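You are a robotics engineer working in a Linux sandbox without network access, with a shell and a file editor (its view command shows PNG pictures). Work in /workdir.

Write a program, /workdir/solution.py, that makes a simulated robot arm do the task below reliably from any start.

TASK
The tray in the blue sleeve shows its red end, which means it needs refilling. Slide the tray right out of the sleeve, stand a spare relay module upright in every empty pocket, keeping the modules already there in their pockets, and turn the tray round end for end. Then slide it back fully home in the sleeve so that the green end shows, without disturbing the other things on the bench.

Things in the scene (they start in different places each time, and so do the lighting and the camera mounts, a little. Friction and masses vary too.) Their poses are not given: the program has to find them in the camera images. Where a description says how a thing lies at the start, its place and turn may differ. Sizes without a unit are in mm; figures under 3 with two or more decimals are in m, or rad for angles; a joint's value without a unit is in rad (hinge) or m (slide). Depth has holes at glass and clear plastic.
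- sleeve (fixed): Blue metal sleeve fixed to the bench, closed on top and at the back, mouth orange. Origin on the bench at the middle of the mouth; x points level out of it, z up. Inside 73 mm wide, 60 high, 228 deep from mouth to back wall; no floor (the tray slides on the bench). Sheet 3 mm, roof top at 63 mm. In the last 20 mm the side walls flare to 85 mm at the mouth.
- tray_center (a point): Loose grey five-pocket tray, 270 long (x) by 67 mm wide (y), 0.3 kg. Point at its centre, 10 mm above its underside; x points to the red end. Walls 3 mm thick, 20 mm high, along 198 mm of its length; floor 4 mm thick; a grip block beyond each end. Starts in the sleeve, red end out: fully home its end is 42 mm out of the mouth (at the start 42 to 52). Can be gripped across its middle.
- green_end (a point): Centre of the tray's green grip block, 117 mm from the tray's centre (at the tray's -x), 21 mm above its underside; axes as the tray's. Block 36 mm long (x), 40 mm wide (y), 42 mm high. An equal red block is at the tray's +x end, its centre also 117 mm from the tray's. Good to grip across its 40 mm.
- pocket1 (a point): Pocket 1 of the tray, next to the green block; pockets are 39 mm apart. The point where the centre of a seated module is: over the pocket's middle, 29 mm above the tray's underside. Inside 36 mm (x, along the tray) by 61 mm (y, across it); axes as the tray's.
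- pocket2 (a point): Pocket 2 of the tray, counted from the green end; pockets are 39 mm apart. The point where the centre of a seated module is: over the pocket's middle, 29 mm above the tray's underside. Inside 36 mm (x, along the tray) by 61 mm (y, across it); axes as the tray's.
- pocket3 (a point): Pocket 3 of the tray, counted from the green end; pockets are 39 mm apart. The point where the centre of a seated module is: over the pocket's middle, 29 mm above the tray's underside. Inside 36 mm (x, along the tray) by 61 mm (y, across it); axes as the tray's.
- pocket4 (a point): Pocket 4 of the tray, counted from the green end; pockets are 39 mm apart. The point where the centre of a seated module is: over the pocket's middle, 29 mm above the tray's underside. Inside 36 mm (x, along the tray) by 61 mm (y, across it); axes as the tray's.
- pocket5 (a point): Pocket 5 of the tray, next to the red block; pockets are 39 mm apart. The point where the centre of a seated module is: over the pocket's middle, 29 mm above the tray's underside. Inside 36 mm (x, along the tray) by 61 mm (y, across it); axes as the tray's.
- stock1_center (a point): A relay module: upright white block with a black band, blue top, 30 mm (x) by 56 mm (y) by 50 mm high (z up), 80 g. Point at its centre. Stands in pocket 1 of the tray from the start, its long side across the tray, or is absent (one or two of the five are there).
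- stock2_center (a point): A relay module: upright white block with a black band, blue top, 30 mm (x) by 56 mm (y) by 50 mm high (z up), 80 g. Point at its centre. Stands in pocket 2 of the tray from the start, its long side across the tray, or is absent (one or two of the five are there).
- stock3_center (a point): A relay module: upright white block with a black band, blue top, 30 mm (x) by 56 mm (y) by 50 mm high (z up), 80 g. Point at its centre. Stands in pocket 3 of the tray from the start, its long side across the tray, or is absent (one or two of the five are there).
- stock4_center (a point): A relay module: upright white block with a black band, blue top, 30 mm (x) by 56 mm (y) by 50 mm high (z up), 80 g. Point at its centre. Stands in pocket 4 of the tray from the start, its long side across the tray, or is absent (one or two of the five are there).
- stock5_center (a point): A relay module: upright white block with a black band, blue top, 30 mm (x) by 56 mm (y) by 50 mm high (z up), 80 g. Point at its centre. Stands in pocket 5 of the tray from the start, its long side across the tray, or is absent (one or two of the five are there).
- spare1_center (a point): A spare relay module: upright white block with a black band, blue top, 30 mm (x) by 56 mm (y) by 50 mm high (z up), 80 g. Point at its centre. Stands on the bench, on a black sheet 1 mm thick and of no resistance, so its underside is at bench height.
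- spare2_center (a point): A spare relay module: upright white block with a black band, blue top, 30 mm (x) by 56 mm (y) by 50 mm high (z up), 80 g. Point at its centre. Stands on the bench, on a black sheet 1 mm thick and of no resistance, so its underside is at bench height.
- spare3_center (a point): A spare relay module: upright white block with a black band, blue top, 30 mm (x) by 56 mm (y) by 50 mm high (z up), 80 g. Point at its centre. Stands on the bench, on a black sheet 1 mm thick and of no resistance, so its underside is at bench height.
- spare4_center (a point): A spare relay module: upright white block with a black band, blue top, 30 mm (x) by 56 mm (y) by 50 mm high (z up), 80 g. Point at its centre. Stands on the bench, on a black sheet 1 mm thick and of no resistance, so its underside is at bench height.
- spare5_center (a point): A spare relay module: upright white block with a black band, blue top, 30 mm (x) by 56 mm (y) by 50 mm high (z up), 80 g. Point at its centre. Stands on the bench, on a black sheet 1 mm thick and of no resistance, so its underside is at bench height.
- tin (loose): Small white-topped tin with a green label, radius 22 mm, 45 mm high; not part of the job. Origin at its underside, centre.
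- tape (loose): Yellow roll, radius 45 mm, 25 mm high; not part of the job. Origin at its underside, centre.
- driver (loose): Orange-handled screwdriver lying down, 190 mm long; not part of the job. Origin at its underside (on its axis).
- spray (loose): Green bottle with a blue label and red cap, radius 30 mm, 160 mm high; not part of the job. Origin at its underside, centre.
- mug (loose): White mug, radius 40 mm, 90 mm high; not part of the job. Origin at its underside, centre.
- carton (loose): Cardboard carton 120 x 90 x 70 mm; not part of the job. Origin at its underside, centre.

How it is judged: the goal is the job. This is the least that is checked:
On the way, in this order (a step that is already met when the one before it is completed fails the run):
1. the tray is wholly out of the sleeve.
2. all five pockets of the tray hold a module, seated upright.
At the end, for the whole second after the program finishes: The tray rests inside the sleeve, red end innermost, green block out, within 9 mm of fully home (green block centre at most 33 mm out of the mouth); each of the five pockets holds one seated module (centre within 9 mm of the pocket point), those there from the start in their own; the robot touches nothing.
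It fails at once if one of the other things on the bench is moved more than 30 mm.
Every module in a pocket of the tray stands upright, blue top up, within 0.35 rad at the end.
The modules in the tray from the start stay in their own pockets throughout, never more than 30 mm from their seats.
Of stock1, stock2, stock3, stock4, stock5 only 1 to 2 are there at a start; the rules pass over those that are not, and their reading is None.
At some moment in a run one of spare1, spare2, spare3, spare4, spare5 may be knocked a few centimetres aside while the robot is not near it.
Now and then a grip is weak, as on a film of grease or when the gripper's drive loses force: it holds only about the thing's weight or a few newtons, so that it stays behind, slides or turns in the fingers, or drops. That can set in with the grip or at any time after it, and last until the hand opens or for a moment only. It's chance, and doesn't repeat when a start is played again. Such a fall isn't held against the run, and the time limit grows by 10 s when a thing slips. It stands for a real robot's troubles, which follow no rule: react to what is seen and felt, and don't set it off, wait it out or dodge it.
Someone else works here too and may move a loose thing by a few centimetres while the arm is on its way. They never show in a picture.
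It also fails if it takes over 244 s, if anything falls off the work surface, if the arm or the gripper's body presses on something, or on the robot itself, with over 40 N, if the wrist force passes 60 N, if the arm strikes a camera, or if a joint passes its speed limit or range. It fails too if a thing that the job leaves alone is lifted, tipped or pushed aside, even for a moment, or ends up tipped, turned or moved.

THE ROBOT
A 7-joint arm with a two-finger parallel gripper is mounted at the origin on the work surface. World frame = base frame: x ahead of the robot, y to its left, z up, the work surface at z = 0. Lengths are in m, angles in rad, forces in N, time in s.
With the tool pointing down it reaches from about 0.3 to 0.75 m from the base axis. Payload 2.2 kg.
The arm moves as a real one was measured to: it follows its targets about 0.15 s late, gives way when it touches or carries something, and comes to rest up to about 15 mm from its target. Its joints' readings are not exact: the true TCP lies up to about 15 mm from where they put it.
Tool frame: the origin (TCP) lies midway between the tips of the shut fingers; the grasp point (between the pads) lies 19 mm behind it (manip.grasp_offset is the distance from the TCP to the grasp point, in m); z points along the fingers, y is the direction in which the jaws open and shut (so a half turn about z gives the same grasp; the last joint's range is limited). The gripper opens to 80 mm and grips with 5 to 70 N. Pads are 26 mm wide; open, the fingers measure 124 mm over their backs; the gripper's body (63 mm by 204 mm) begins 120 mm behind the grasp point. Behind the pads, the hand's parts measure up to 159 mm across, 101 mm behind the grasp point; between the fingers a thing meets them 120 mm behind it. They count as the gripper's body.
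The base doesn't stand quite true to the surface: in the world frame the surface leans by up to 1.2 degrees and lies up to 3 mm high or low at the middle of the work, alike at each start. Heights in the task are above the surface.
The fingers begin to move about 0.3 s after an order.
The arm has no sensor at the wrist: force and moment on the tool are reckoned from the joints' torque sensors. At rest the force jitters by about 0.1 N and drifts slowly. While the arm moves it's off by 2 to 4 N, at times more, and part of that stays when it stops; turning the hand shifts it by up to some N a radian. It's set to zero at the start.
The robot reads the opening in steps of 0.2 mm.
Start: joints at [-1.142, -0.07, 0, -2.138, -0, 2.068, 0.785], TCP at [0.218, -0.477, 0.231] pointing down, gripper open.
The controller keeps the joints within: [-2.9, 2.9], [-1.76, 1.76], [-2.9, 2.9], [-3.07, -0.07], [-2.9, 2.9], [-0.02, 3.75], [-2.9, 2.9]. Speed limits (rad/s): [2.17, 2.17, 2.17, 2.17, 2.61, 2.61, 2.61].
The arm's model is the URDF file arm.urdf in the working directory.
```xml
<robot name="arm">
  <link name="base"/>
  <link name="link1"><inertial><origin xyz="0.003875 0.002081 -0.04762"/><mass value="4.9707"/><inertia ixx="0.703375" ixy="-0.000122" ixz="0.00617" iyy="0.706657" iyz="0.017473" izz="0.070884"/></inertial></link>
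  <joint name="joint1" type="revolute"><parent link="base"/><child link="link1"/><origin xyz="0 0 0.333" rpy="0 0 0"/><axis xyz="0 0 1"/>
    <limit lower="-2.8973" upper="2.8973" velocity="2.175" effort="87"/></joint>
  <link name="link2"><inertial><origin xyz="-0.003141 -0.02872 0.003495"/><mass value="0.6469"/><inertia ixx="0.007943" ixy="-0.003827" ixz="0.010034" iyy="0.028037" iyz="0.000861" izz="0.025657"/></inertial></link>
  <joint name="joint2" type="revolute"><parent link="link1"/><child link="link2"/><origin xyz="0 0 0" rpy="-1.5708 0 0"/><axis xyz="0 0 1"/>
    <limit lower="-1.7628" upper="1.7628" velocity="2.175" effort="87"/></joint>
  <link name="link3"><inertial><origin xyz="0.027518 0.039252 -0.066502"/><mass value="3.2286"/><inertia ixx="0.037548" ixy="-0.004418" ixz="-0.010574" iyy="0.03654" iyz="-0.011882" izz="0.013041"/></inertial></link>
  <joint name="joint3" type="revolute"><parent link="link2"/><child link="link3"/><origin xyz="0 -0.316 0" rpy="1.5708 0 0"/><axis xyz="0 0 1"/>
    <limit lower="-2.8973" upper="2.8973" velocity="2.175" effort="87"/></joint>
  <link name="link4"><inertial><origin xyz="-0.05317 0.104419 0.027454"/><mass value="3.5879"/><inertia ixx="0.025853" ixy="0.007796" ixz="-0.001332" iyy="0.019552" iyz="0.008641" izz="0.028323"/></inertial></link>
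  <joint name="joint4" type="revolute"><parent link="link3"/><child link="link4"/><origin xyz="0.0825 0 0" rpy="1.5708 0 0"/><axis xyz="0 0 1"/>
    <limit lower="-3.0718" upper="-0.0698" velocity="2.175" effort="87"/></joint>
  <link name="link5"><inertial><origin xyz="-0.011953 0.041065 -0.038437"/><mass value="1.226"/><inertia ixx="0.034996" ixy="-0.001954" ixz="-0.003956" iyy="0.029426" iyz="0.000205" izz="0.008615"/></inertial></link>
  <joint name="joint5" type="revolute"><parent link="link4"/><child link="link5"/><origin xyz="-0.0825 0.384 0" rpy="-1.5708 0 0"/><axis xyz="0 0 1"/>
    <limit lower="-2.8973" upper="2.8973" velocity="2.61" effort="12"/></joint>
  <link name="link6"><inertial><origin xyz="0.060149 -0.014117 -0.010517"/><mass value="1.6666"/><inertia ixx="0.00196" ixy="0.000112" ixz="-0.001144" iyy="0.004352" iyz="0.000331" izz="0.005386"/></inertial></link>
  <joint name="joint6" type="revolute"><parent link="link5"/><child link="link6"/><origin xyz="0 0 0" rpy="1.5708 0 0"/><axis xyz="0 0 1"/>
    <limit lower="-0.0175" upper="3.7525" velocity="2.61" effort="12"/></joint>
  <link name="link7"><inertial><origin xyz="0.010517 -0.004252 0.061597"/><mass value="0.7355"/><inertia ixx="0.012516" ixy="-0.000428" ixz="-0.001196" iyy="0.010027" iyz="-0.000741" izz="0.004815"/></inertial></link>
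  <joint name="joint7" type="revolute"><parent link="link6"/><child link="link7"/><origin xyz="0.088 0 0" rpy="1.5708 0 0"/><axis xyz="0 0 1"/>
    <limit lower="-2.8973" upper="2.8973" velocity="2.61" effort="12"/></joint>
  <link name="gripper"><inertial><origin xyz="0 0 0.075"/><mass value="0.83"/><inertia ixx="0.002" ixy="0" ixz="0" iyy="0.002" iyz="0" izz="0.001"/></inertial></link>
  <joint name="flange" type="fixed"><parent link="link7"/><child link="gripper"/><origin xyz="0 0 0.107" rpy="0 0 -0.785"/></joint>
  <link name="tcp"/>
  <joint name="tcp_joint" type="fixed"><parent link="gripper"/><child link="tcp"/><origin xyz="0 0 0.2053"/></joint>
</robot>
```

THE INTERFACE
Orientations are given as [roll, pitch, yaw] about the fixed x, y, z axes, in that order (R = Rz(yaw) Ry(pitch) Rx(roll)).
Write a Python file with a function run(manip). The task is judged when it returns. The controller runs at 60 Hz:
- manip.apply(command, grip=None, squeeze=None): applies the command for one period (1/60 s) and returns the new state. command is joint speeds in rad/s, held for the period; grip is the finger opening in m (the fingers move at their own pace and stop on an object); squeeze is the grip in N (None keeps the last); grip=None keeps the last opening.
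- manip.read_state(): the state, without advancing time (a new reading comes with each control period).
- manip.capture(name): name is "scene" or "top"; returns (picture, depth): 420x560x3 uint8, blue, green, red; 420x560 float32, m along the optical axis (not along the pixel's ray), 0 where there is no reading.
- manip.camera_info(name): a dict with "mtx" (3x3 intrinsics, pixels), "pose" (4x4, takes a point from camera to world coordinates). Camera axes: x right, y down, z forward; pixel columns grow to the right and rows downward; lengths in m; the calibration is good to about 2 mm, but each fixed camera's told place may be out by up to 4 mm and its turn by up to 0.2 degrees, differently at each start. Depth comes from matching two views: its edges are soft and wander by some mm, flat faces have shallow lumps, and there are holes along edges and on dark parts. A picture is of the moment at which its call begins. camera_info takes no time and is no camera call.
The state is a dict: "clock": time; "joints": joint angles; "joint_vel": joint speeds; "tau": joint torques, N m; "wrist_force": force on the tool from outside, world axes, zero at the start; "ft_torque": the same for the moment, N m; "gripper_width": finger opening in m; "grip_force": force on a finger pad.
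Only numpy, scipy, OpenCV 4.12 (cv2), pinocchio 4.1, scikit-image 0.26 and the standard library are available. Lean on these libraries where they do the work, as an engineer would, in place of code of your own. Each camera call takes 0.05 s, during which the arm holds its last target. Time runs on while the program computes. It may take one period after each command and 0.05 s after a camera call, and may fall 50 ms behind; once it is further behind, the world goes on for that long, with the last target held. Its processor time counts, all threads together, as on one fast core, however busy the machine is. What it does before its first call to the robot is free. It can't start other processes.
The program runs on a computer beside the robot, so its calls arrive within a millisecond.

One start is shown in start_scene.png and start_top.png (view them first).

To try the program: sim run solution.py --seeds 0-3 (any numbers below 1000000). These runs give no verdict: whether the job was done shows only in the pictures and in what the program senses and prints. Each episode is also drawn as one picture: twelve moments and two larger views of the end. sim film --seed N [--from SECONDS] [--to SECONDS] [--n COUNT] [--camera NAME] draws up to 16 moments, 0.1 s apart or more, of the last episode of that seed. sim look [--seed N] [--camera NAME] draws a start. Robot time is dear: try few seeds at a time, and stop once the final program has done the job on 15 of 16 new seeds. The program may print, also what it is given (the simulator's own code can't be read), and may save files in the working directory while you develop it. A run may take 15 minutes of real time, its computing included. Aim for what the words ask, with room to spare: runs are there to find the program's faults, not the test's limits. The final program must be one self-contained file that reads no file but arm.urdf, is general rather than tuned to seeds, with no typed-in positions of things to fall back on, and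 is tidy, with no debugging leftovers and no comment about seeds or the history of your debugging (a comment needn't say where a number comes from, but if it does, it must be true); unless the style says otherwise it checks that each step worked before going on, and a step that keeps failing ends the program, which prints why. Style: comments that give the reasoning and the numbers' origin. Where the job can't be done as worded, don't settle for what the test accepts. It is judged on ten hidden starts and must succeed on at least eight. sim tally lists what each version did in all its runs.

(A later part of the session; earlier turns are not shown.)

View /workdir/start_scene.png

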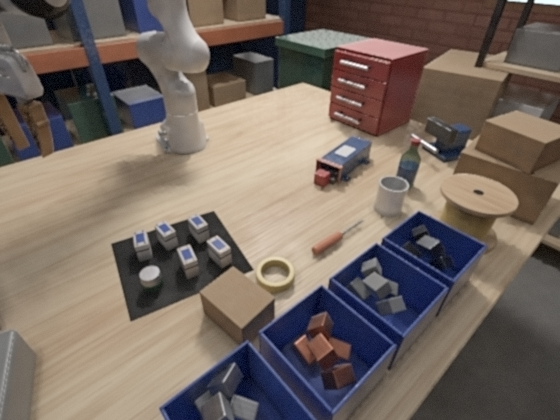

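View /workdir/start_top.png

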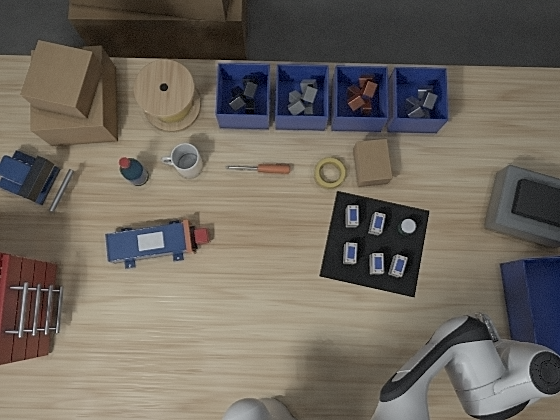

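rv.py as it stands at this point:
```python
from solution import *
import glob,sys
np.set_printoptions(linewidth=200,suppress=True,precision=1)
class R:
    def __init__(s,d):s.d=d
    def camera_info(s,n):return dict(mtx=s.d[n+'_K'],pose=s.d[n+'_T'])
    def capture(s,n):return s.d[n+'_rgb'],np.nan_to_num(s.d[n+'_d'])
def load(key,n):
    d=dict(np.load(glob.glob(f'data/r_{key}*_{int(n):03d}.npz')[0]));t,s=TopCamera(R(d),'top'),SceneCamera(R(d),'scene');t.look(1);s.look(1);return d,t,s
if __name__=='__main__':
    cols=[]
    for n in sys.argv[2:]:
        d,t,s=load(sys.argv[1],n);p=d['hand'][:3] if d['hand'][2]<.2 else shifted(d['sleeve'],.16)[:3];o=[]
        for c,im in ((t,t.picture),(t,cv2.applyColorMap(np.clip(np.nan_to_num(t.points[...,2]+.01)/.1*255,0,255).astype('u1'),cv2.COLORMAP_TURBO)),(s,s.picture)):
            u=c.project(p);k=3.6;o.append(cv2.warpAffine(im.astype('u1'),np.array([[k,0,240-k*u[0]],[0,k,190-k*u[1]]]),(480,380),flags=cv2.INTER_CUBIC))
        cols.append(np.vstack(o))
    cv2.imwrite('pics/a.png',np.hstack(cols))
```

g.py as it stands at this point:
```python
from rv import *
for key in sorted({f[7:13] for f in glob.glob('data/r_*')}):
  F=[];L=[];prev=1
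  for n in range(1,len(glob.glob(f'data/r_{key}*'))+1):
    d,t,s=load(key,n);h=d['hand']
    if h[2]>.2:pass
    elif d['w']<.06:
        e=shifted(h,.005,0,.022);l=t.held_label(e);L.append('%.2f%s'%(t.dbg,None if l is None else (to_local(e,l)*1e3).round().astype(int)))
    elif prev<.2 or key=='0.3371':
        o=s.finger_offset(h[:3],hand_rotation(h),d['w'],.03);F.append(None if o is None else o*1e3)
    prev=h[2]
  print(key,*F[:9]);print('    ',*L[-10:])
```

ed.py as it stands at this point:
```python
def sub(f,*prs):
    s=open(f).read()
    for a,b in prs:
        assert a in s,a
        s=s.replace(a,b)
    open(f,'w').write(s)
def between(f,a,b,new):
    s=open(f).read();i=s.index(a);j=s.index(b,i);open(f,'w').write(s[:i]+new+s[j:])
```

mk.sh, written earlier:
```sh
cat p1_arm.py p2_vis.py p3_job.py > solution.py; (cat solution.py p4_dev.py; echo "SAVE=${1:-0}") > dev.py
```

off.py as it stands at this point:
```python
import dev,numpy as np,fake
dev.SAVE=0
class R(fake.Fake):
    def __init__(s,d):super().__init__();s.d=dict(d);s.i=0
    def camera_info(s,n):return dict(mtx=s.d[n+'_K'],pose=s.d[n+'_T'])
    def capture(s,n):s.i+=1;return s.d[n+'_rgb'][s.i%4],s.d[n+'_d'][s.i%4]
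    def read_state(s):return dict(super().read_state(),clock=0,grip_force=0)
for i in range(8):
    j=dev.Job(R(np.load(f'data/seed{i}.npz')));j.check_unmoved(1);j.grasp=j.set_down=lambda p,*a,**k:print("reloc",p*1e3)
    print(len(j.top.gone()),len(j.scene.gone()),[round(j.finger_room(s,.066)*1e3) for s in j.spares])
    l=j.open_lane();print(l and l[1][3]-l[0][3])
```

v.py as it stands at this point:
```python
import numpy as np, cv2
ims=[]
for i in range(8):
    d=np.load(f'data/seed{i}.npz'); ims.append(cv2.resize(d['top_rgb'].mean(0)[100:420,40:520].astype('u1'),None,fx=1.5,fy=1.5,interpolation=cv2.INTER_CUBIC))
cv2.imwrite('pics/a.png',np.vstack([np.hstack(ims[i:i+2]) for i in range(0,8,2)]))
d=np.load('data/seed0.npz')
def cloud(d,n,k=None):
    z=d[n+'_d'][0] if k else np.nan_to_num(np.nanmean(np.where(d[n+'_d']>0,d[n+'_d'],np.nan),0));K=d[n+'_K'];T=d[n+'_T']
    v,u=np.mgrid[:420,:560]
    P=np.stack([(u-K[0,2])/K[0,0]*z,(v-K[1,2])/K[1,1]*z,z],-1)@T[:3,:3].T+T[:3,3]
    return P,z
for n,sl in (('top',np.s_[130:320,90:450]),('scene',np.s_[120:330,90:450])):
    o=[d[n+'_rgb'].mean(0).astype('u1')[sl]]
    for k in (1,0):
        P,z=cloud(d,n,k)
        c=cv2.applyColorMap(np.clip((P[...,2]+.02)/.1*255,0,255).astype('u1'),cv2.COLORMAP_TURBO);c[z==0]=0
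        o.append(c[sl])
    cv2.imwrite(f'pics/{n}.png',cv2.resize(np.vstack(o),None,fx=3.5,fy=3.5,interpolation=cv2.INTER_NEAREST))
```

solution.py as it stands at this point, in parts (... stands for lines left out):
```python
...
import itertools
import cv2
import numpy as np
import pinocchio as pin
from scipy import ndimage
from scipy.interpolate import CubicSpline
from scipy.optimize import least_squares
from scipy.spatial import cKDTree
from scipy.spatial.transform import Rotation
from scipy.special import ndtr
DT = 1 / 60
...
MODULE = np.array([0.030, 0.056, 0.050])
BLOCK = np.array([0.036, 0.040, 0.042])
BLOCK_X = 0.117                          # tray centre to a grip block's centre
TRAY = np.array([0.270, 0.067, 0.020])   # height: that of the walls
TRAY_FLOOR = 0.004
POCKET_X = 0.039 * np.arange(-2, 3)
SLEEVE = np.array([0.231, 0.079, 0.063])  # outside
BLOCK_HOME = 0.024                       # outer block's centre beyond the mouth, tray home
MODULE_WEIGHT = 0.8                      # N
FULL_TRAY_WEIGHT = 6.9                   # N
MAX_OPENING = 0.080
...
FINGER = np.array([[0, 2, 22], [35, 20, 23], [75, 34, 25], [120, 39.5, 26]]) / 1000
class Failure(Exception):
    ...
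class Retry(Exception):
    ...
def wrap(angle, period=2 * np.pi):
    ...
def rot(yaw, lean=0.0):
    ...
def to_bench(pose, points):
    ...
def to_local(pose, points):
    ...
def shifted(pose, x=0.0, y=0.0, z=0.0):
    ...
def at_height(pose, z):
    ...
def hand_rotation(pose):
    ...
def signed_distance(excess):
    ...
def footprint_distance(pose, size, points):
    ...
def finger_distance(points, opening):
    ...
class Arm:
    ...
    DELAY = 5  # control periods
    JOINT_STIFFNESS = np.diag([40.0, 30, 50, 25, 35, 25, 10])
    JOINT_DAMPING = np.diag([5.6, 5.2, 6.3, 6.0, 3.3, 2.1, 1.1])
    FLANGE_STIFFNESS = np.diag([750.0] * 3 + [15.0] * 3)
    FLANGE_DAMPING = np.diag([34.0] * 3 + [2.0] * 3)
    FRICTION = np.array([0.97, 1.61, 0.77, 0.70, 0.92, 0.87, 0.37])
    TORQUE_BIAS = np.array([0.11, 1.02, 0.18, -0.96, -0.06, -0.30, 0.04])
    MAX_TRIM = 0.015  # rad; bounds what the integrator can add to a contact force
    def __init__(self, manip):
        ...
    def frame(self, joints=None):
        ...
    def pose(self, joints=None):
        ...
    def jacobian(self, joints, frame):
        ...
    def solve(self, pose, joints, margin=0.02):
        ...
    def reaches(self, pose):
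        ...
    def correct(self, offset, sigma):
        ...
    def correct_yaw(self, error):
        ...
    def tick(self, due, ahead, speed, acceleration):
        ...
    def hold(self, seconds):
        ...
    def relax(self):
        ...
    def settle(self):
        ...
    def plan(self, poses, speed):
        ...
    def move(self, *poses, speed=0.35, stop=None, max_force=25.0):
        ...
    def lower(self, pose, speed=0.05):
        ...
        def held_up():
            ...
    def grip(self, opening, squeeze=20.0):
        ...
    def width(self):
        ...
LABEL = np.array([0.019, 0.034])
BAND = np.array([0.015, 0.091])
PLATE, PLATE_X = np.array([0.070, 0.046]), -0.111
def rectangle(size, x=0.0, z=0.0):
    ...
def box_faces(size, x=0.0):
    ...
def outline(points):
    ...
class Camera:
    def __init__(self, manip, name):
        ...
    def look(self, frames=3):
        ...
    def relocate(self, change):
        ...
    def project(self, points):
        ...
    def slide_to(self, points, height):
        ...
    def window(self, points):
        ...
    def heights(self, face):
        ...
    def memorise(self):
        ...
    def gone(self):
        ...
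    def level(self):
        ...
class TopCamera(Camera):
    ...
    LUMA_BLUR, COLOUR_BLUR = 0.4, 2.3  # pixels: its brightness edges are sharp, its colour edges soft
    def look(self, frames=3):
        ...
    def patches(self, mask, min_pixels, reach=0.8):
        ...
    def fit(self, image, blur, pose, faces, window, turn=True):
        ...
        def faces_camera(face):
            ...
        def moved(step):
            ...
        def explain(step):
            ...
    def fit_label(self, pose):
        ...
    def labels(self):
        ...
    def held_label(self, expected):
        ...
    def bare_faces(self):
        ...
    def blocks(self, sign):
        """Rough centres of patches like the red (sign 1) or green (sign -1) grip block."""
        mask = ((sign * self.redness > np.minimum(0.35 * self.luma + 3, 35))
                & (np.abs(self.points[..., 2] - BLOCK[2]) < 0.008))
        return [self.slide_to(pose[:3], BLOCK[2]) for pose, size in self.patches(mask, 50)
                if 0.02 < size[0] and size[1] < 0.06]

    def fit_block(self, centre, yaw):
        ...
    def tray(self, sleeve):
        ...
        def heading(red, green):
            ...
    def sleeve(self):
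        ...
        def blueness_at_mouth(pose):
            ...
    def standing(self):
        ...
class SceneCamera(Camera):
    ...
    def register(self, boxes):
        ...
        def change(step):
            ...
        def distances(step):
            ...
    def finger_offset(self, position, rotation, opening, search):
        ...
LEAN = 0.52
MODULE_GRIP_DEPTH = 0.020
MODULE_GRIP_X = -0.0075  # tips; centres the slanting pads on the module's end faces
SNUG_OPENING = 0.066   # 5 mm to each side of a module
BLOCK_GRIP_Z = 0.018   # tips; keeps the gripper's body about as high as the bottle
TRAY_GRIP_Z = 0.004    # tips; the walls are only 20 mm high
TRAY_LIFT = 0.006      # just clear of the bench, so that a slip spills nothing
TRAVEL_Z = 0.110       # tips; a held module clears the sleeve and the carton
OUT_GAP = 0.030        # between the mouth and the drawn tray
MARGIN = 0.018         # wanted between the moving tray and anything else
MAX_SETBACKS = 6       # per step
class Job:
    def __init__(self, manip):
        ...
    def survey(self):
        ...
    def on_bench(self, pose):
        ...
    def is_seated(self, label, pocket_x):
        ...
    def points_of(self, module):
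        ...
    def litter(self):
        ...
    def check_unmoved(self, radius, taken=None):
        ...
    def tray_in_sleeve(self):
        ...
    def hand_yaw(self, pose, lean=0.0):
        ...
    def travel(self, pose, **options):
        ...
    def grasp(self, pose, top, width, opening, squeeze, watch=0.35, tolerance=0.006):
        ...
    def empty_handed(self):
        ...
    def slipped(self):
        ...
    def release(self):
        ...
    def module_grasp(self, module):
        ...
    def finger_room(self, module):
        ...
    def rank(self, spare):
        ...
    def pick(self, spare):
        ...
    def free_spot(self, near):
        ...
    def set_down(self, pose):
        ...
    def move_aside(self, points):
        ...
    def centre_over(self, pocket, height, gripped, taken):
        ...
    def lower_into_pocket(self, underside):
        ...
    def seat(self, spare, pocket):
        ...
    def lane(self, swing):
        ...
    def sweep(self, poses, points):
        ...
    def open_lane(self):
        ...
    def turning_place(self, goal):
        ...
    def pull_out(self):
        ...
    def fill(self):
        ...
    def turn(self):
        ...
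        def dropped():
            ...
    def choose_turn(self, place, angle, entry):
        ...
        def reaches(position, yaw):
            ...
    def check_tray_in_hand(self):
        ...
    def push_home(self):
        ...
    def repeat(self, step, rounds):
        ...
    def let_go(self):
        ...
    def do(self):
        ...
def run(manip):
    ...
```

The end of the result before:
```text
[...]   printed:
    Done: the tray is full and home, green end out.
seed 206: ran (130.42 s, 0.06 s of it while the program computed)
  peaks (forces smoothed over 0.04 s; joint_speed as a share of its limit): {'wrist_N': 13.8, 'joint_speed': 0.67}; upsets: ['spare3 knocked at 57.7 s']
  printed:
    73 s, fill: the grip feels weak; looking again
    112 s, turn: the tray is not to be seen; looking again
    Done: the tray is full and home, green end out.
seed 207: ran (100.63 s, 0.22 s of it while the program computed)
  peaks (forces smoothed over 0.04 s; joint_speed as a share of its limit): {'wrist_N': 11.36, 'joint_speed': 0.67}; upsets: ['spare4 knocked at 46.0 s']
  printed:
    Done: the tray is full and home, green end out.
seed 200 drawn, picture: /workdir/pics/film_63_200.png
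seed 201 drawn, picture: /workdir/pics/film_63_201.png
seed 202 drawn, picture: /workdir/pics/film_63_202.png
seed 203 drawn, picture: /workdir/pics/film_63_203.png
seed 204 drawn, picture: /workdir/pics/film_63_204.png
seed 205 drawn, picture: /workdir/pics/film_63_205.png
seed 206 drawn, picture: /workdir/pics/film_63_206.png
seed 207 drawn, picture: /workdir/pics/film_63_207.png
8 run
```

```bash
cd /workdir; sh mk.sh 1; sim run dev.py --seeds 206 | tail -12; cat > g.py <<'E'
from rv import *
key=glob.glob('data/r_*')[0][7:13];S=[]
for n in range(1,len(glob.glob('data/r_*'))+1):
    d,t,s=load(key,n)
    if d['hand'][2]<.2:continue
    S.append(n)
    for sign in (1,-1):
        col=sign*t.redness>np.minimum(.35*t.luma+3,35)
        for p,sz in t.patches(col&(abs(t.points[...,2]-.042)<.008),15):
            w=t.window(to_bench(p,rectangle([.02,.02])));print(n,sign,p*1e3,sz*1e3,t.redness[w].mean().round(),t.luma[w].mean().round(),t.picture[w].mean(0))
print(key,*S[-3:])
E
python3 g.py | tail -16; python3 rv.py $(python3 g.py | tail -1)
```

View /workdir/pics/a.png

```text
    93.4 choose_turn  -> (1472.4 -3124.6) 
    97.0 finger_offset  -> [-1.2 -1.8  1.3] 
    109.6 release () -> None [  417.8   100.7     4.6 -1651.9     1.9]
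    112.6 survey () -> None #30 tray [  49.5    1.     0.  3127.3] empty 2 spares 1 seats ([ 2.8 -0.2 -2. ] [ 2.6  0.5 -0.3] [2.8 1.3 0.3] [ 2.9  2.4 -0.5])
    118.0 finger_offset  -> [ 0.  -0.5  0.4] 
    126.2 release () -> None [ 419.6  119.8   18.7 1483.7    2.4]
    126.2 push_home () -> False True
    129.3 survey () -> None #33 tray [  -92.     -1.1     0.  -3141.6] empty 5 spares 1 seats ()
    129.3 push_home () -> True True
    Done: the tray is full and home, green end out.
seed 206 drawn, picture: /workdir/pics/film_64_206.png
1 run
14 1 [ 197.1  611.9   43.4 1453.8] [ 9.6 46.8] 35.0 84.0 [ 60.7  73.  115.7]
14 -1 [ 418.7  101.9   41.3 1588.5] [25.5 31.2] -42.0 88.0 [73.7 98.7 71.8]
17 1 [ 397.8 -131.2   39.9 1566.9] [28.2 36.6] 52.0 78.0 [ 60.7  62.6 115.8]
17 1 [ 198.7  611.    42.7 1566.4] [ 7.  43.2] 35.0 85.0 [ 61.8  74.2 116.3]
17 -1 [ 419.   100.7   41.8 1390.1] [27.8 29.9] -41.0 87.0 [73.2 97.7 71.1]
22 1 [ 396.4 -131.2   40.2 1566.9] [28.2 33.8] 52.0 78.0 [ 60.8  62.7 115.7]
22 1 [ 198.7  612.1   42.  1644.6] [ 8.3 43.3] 36.0 84.0 [ 60.5  72.5 115.5]
22 -1 [ 418.6  100.4   42.5 1446. ] [26.  31.4] -42.0 88.0 [74.  98.6 71.7]
27 1 [ 397.8 -129.8   38.7 1577.4] [31.1 36.6] 51.0 76.0 [ 59.3  61.2 112.9]
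27 1 [ 197.2  612.4   41.7 1524.8] [ 7.8 46.2] 35.0 84.0 [ 60.4  72.7 115.5]
27 -1 [ 418.7  101.9   41.1 1588.5] [25.5 31.2] -42.0 88.0 [74.1 99.1 72. ]
30 1 [ 199.9  612.7   40.8 1644.6] [ 8.3 45.8] 36.0 84.0 [ 60.5  72.4 115.3]
30 -1 [ 406.8  -18.3   40.8 1576.1] [22.6 28.2] -31.0 72.0 [60.6 80.3 61.5]
33 1 [ 197.1  612.4   41.2 1517.3] [ 8.  46.3] 35.0 84.0 [ 60.6  72.8 115.1]
33 -1 [ 418.7  123.4   38.8 1577.4] [28.5 31.1] -44.0 92.0 [ 76.8 103.3  75.3]
0.3199 27 30 33
```

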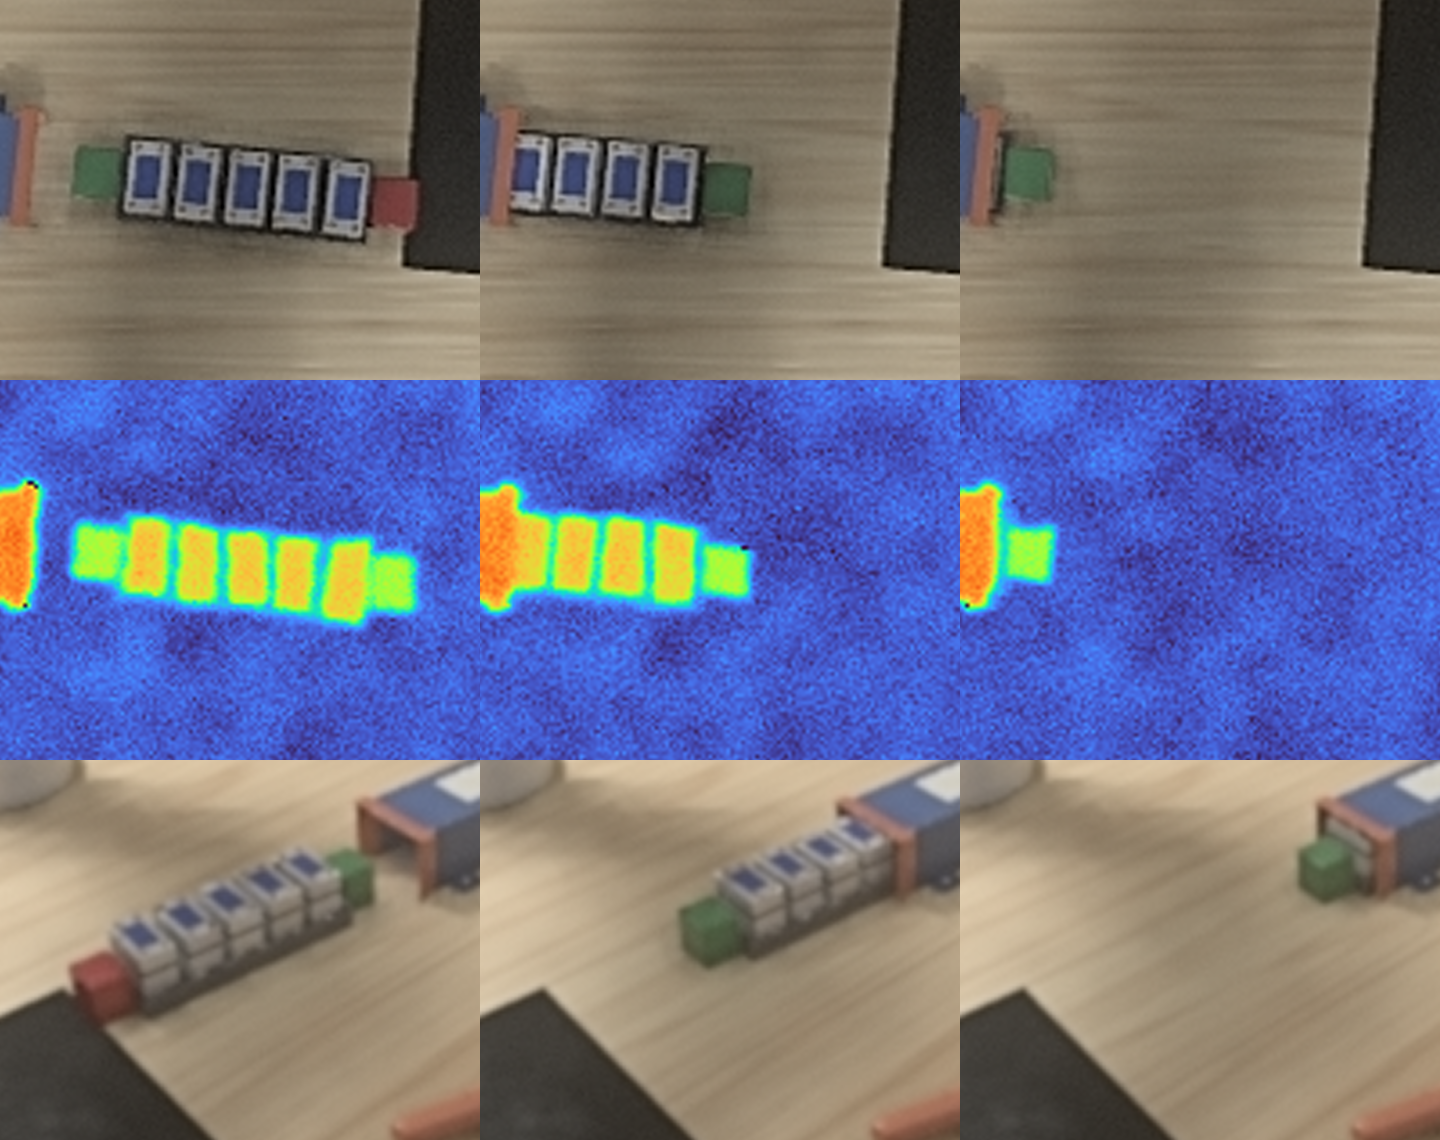

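```bash
cd /workdir; python3 - <<'E'
from ed import *
sub('p2_vis.py',("np.minimum(0.35 * self.luma + 3, 35)","np.minimum(0.2 * self.luma + 2, 25)"),
('''        return [self.slide_to(pose[:3], BLOCK[2]) for pose, size in self.patches(mask, 50)
''','''        mask = ndimage.binary_opening(mask, np.ones((3, 3)))  # parts it from the orange band's soft edge
        return [self.slide_to(pose[:3], BLOCK[2]) for pose, size in self.patches(mask, 50)
'''))
E
sh mk.sh 0; cat > g.py <<'E'
from rv import *
def rep(t,sl):
    print(len(t.blocks(1)),len(t.blocks(-1)),to_local(sl,t.tray(sl)[:3])*1e3,np.array([np.median((t.blueness/np.minimum(.3*t.luma+3,22))[t.window(to_bench(p,rectangle(LABEL)))]) for p in t.labels()]),np.median(t.blueness[t.window(to_bench(sl,rectangle([.04,.05],-.19,.063)))]))
for n in range(1,34):
    d,t,s=load('0.3199',n)
    if d['hand'][2]>.2:rep(t,d['sleeve'])
for i in range(8):
    d=dict(np.load(f'data/seed{i}.npz'));d['top_rgb']=d['top_rgb'].mean(0);d['top_d']=np.median(d['top_d'],0);t=TopCamera(R(d),'top');t.look(1);t.level();rep(t,t.sleeve())
E
python3 g.py; md5sum solution.py; sim run solution.py --seeds 300-315 | tee final.txt | grep -v "drawn\|printed"
```

```text
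1 0 [-84.3  -0.9   0. ] [1.7 1.9 1.7 1.9 2.1 2.1] 47.0
1 1 [164.7  -0.5   0. ] [1.7 1.8 2.  1.5 2.1 2.1] 48.0
1 1 [164.5  -0.5   0. ] [1.7 1.8 1.5 2.1 1.5 2.1] 48.0
1 1 [164.6  -0.5   0. ] [1.8 1.5 1.4 2.1 1.5 2.1] 48.0
1 1 [164.7  -0.5   0. ] [1.9 1.5 1.4 1.5 2.2 2.2] 48.0
1 1 [164.6  -0.4   0. ] [1.8 1.5 1.4 1.3 1.5 2.2] 48.0
1 1 [164.6  -0.6   0. ] [1.8 1.5 1.4 1.4 1.5 1.6 2.2] 48.0
0 1 [49.5  1.2  0. ] [1.4 1.6 1.5 1.5 2.2] 48.0
0 1 [-91.9  -1.2   0. ] [2.2] 48.0
1 0 [-86.    0.8   0. ] [2.2 2.2 2.1 2.1 2.1] 63.25
1 0 [-90.6  -1.5   0. ] [2.2 2.2 2.3 2.2 2.2] 65.75
1 0 [-85.8  -0.3   0. ] [2.4 2.3 2.  2.3 2.2 2.4] 38.5
1 0 [-91.6  -1.2   0. ] [2.2 2.1 2.2 2.1 2.2 2.1] 61.0
1 0 [-87.9  -1.1   0. ] [2.2 2.3 2.3 2.4 2.3] 61.25
1 0 [-91.8  -1.8   0. ] [2.3 2.2 2.3 2.2 2.2] 56.0
1 0 [-83.5  -0.8   0. ] [1.7 1.6 1.5 1.8 1.9] 49.5
1 0 [-92.2  -0.4   0. ] [2.5 2.6 2.6 2.5 2.5] 62.25
8b4dc97cb91653550ed43830c151bfc7  solution.py
seed 300: ran (104.97 s, 0.27 s of it while the program computed)
  peaks (forces smoothed over 0.04 s; joint_speed as a share of its limit): {'wrist_N': 13.17, 'joint_speed': 0.67}
    Done: the tray is full and home, green end out.
seed 301: ran (119.27 s, 0.29 s of it while the program computed)
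  peaks (forces smoothed over 0.04 s; joint_speed as a share of its limit): {'wrist_N': 11.24, 'joint_speed': 0.67}
    Done: the tray is full and home, green end out.
seed 302: ran (102.33 s, 0.32 s of it while the program computed)
  peaks (forces smoothed over 0.04 s; joint_speed as a share of its limit): {'wrist_N': 11.97, 'joint_speed': 0.67}
    Done: the tray is full and home, green end out.
seed 303: ran (101.85 s, 0.23 s of it while the program computed)
  peaks (forces smoothed over 0.04 s; joint_speed as a share of its limit): {'wrist_N': 10.92, 'joint_speed': 0.67}; upsets: ['spare4 knocked at 47.9 s']
    Done: the tray is full and home, green end out.
seed 304: ran (105.42 s, 0.26 s of it while the program computed)
  peaks (forces smoothed over 0.04 s; joint_speed as a share of its limit): {'wrist_N': 10.69, 'joint_speed': 0.67}
    Done: the tray is full and home, green end out.
seed 305: ran (101.13 s, 0.28 s of it while the program computed)
  peaks (forces smoothed over 0.04 s; joint_speed as a share of its limit): {'wrist_N': 11.79, 'joint_speed': 0.67}; upsets: ['spare2 knocked at 15.7 s']
    Done: the tray is full and home, green end out.
seed 306: ran (104.18 s, 0.17 s of it while the program computed)
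  peaks (forces smoothed over 0.04 s; joint_speed as a share of its limit): {'wrist_N': 11.96, 'joint_speed': 0.67}
    Done: the tray is full and home, green end out.
seed 307: ran (123.25 s, 0.22 s of it while the program computed)
  peaks (forces smoothed over 0.04 s; joint_speed as a share of its limit): {'wrist_N': 8.05, 'joint_speed': 0.67}
    Done: the tray is full and home, green end out.
seed 308: ran (113.67 s, 0.27 s of it while the program computed)
  peaks (forces smoothed over 0.04 s; joint_speed as a share of its limit): {'wrist_N': 11.42, 'joint_speed': 0.67}; upsets: ['spare2 knocked at 42.6 s']
    10 s, pull_out: the tray slipped or stuck; looking again
    Done: the tray is full and home, green end out.
seed 309: ran (138.52 s, 0.12 s of it while the program computed)
  peaks (forces smoothed over 0.04 s; joint_speed as a share of its limit): {'wrist_N': 8.13, 'joint_speed': 0.67}; upsets: ['spare1 knocked at 41.3 s']
    9 s, pull_out: the tray slipped or stuck; looking again
    50 s, fill: the grip feels weak; looking again
    Done: the tray is full and home, green end out.
seed 310: ran (105.52 s, 0.23 s of it while the program computed)
  peaks (forces smoothed over 0.04 s; joint_speed as a share of its limit): {'wrist_N': 7.57, 'joint_speed': 0.67}
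    Done: the tray is full and home, green end out.
seed 311: ran (104.56 s, 0.29 s of it while the program computed)
  peaks (forces smoothed over 0.04 s; joint_speed as a share of its limit): {'wrist_N': 9.06, 'joint_speed': 0.67}; upsets: ['spare2 knocked at 30.4 s']
    Done: the tray is full and home, green end out.
seed 312: ran (103.95 s, 0.27 s of it while the program computed)
  peaks (forces smoothed over 0.04 s; joint_speed as a share of its limit): {'wrist_N': 13.83, 'joint_speed': 0.67}; upsets: ['spare2 knocked at 23.5 s']
    Done: the tray is full and home, green end out.
seed 313: ran (123.35 s, 0.27 s of it while the program computed)
  peaks (forces smoothed over 0.04 s; joint_speed as a share of its limit): {'wrist_N': 11.9, 'joint_speed': 0.67}; upsets: ['spare5 knocked at 45.9 s']
    Done: the tray is full and home, green end out.
seed 314: ran (105.13 s, 0.28 s of it while the program computed)
  peaks (forces smoothed over 0.04 s; joint_speed as a share of its limit): {'wrist_N': 11.6, 'joint_speed': 0.67}; upsets: ['spare3 knocked at 31.5 s']
    Done: the tray is full and home, green end out.
seed 315: ran (125.47 s, 0.37 s of it while the program computed)
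  peaks (forces smoothed over 0.04 s; joint_speed as a share of its limit): {'wrist_N': 13.88, 'joint_speed': 0.67}; upsets: ['spare3 knocked at 50.5 s']
    53 s, fill: something has been moved; looking again
    Done: the tray is full and home, green end out.
16 run
```

```bash
cd /workdir; python3 - <<'E'
import cv2,numpy as np,glob
T=[];D=[]
for s in range(300,316):
    im=cv2.imread(glob.glob(f'pics/film_*_{s}.png')[0]);t=im[675+120:675+370,90:490].copy();cv2.putText(t,str(s),(5,240),0,.7,(0,0,0),2);T.append(cv2.resize(t,None,fx=1.2,fy=1.2))
    a,b=im[:225,:300],im[450:675,900:1200];d=cv2.addWeighted(cv2.absdiff(a,b),3,b,.3,0);D.append(cv2.resize(d[55:205,20:260],None,fx=2,fy=2))
for n,L in (('a',T),('b',D)):cv2.imwrite(f'pics/{n}.png',np.vstack([np.hstack(L[i:i+4]) for i in range(0,16,4)]))
E
md5sum solution.py; sim tally | tail -30
```

View /workdir/pics/a.png

View /workdir/pics/b.png

```text
8b4dc97cb91653550ed43830c151bfc7  solution.py
versions 1-7: 18 runs
version 8, inj.py: 4 runs, on seeds 4-7; peak wrist force 18 N, highest fall 51 mm, largest shift of a thing to be left alone 0 mm
version 9, inj.py: 4 runs, on seeds 4-7; peak wrist force 16 N, highest fall 59 mm, largest shift of a thing to be left alone 0 mm
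version 10, dev.py: 12 runs, on seeds 10-21; peak wrist force 21 N, highest fall 0 mm, largest shift of a thing to be left alone 0 mm
version 11, dev.py: 3 runs, on seeds 14,17,21; peak wrist force 28 N, highest fall 5 mm, largest shift of a thing to be left alone 0 mm
version 12, dev.py: 1 runs, on seeds 14; peak wrist force 26 N, highest fall 0 mm, largest shift of a thing to be left alone 0 mm
version 13, dev.py: 8 runs, on seeds 100-107; peak wrist force 14 N, highest fall 0 mm, largest shift of a thing to be left alone 0 mm
version 14, inj.py: 2 runs, on seeds 105-106; peak wrist force 10 N, highest fall 47 mm, largest shift of a thing to be left alone 0 mm
version 15, inj.py: 1 runs, on seeds 105; peak wrist force 8 N, highest fall 0 mm, largest shift of a thing to be left alone 0 mm
version 16, dev.py: 2 runs, on seeds 105-106; peak wrist force 11 N, highest fall 0 mm, largest shift of a thing to be left alone 0 mm
version 17, solution.py: 8 runs, on seeds 200-207; peak wrist force 14 N, highest fall 0 mm, largest shift of a thing to be left alone 0 mm
version 18, dev.py: 1 runs, on seeds 206; peak wrist force 14 N, highest fall 0 mm, largest shift of a thing to be left alone 0 mm
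version 19, solution.py as it stands: 16 runs, on seeds 300-315; peak wrist force 14 N, highest fall 0 mm, largest shift of a thing to be left alone 0 mm
```

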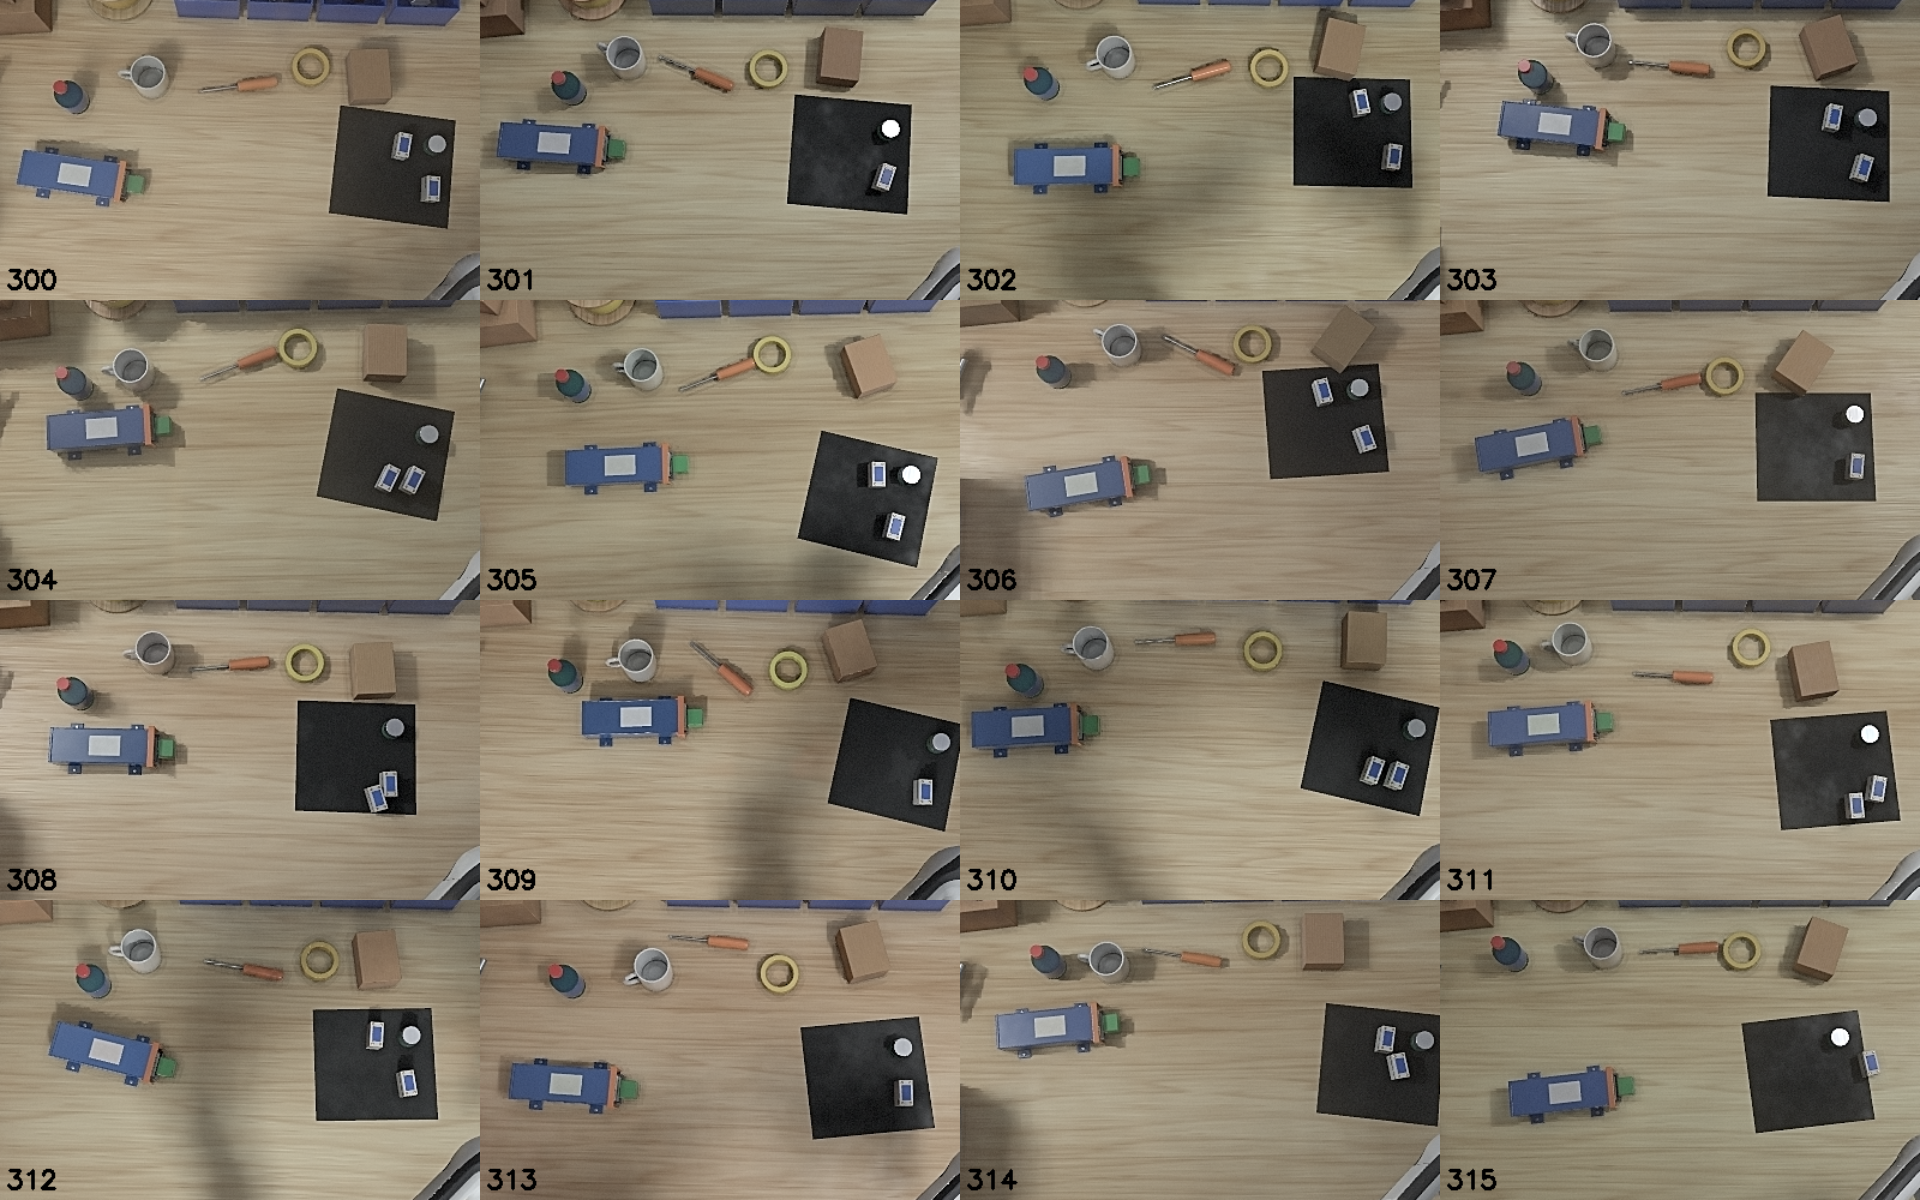

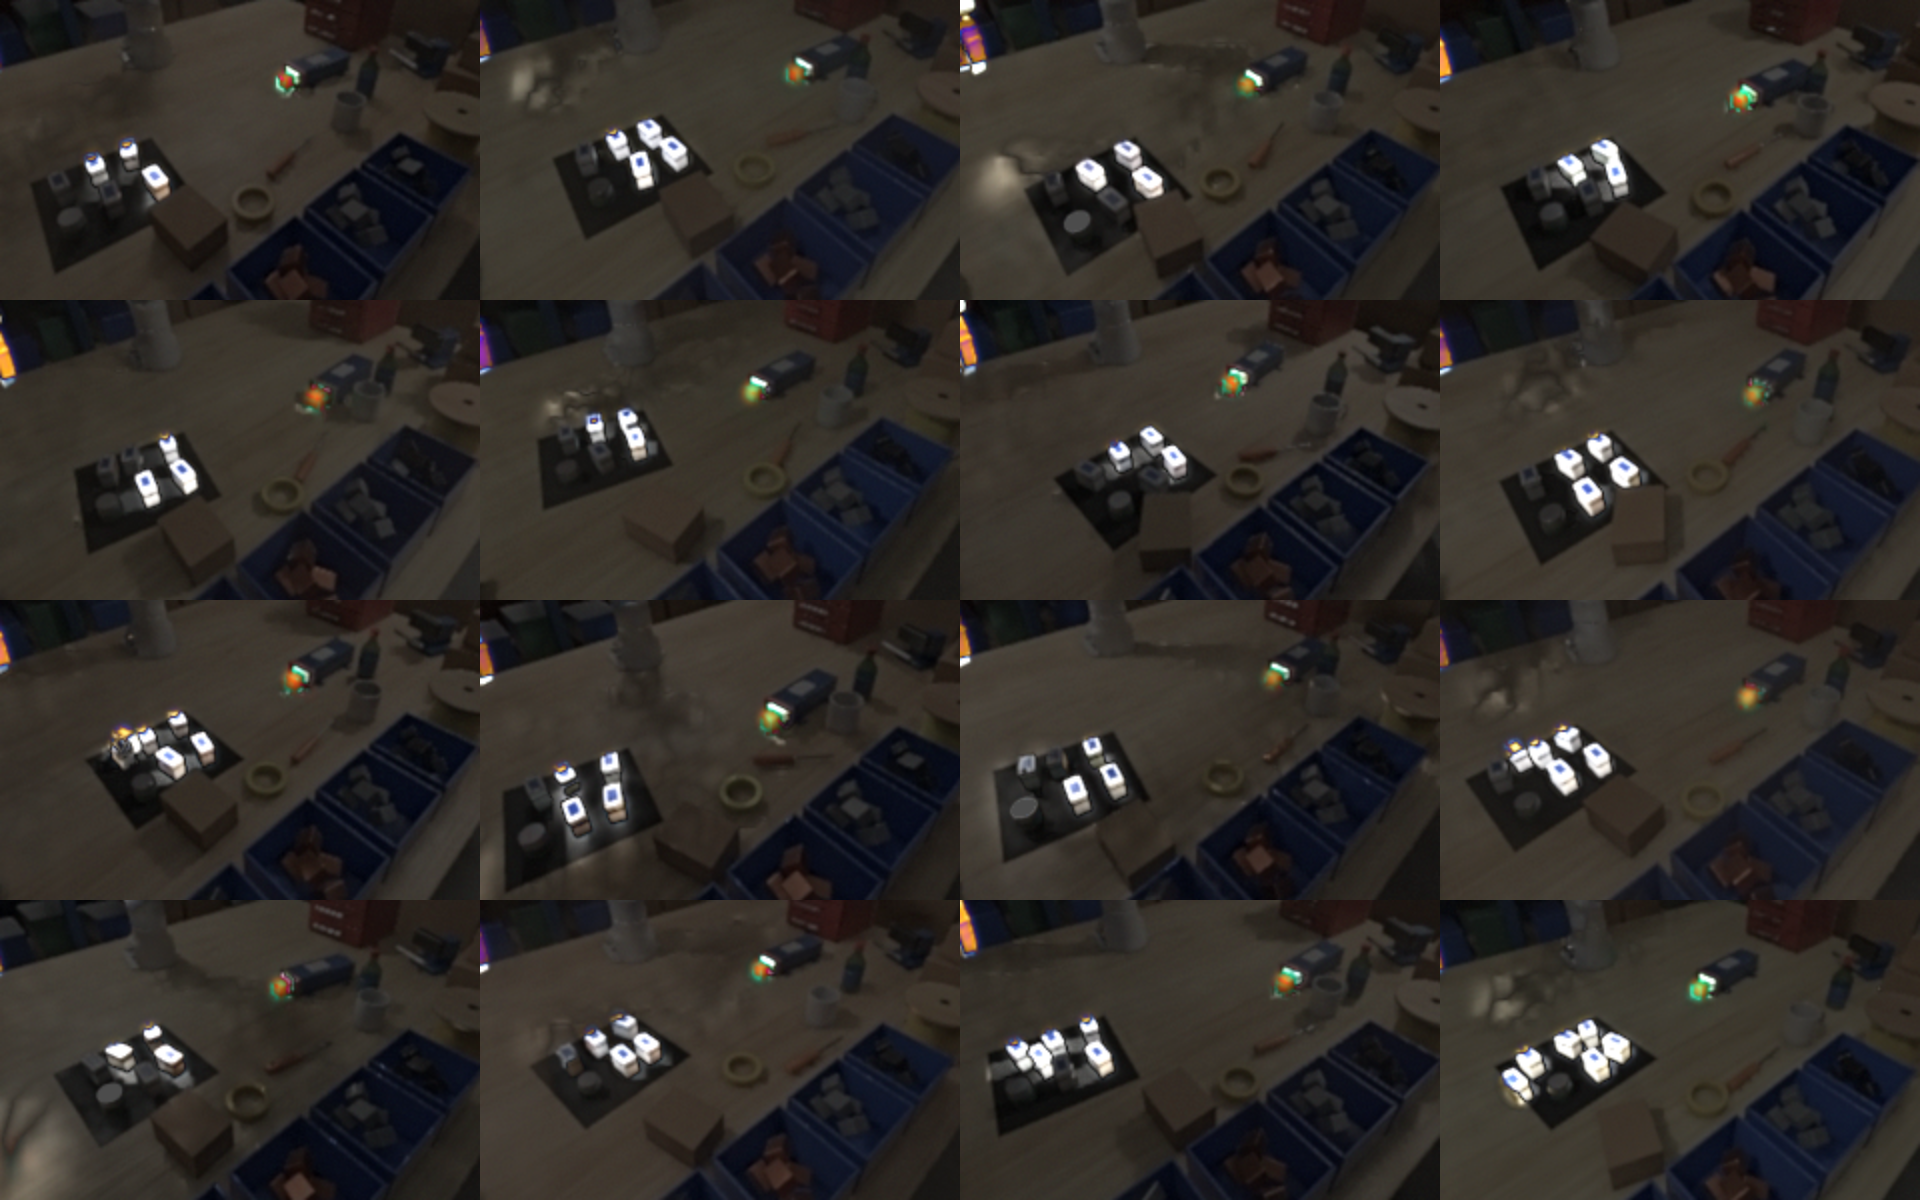

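```bash
cd /workdir; mkdir -p /tmp/scratch; for f in *.py *.txt *.sh data __pycache__; do [ "$f" = solution.py ] || mv "$f" /tmp/scratch/; done; ls; md5sum solution.py
```

```text
arm.urdf
pics
solution.py
start_scene.png
start_top.png
8b4dc97cb91653550ed43830c151bfc7  solution.py
mv: cannot stat '__pycache__': No such file or directory
```

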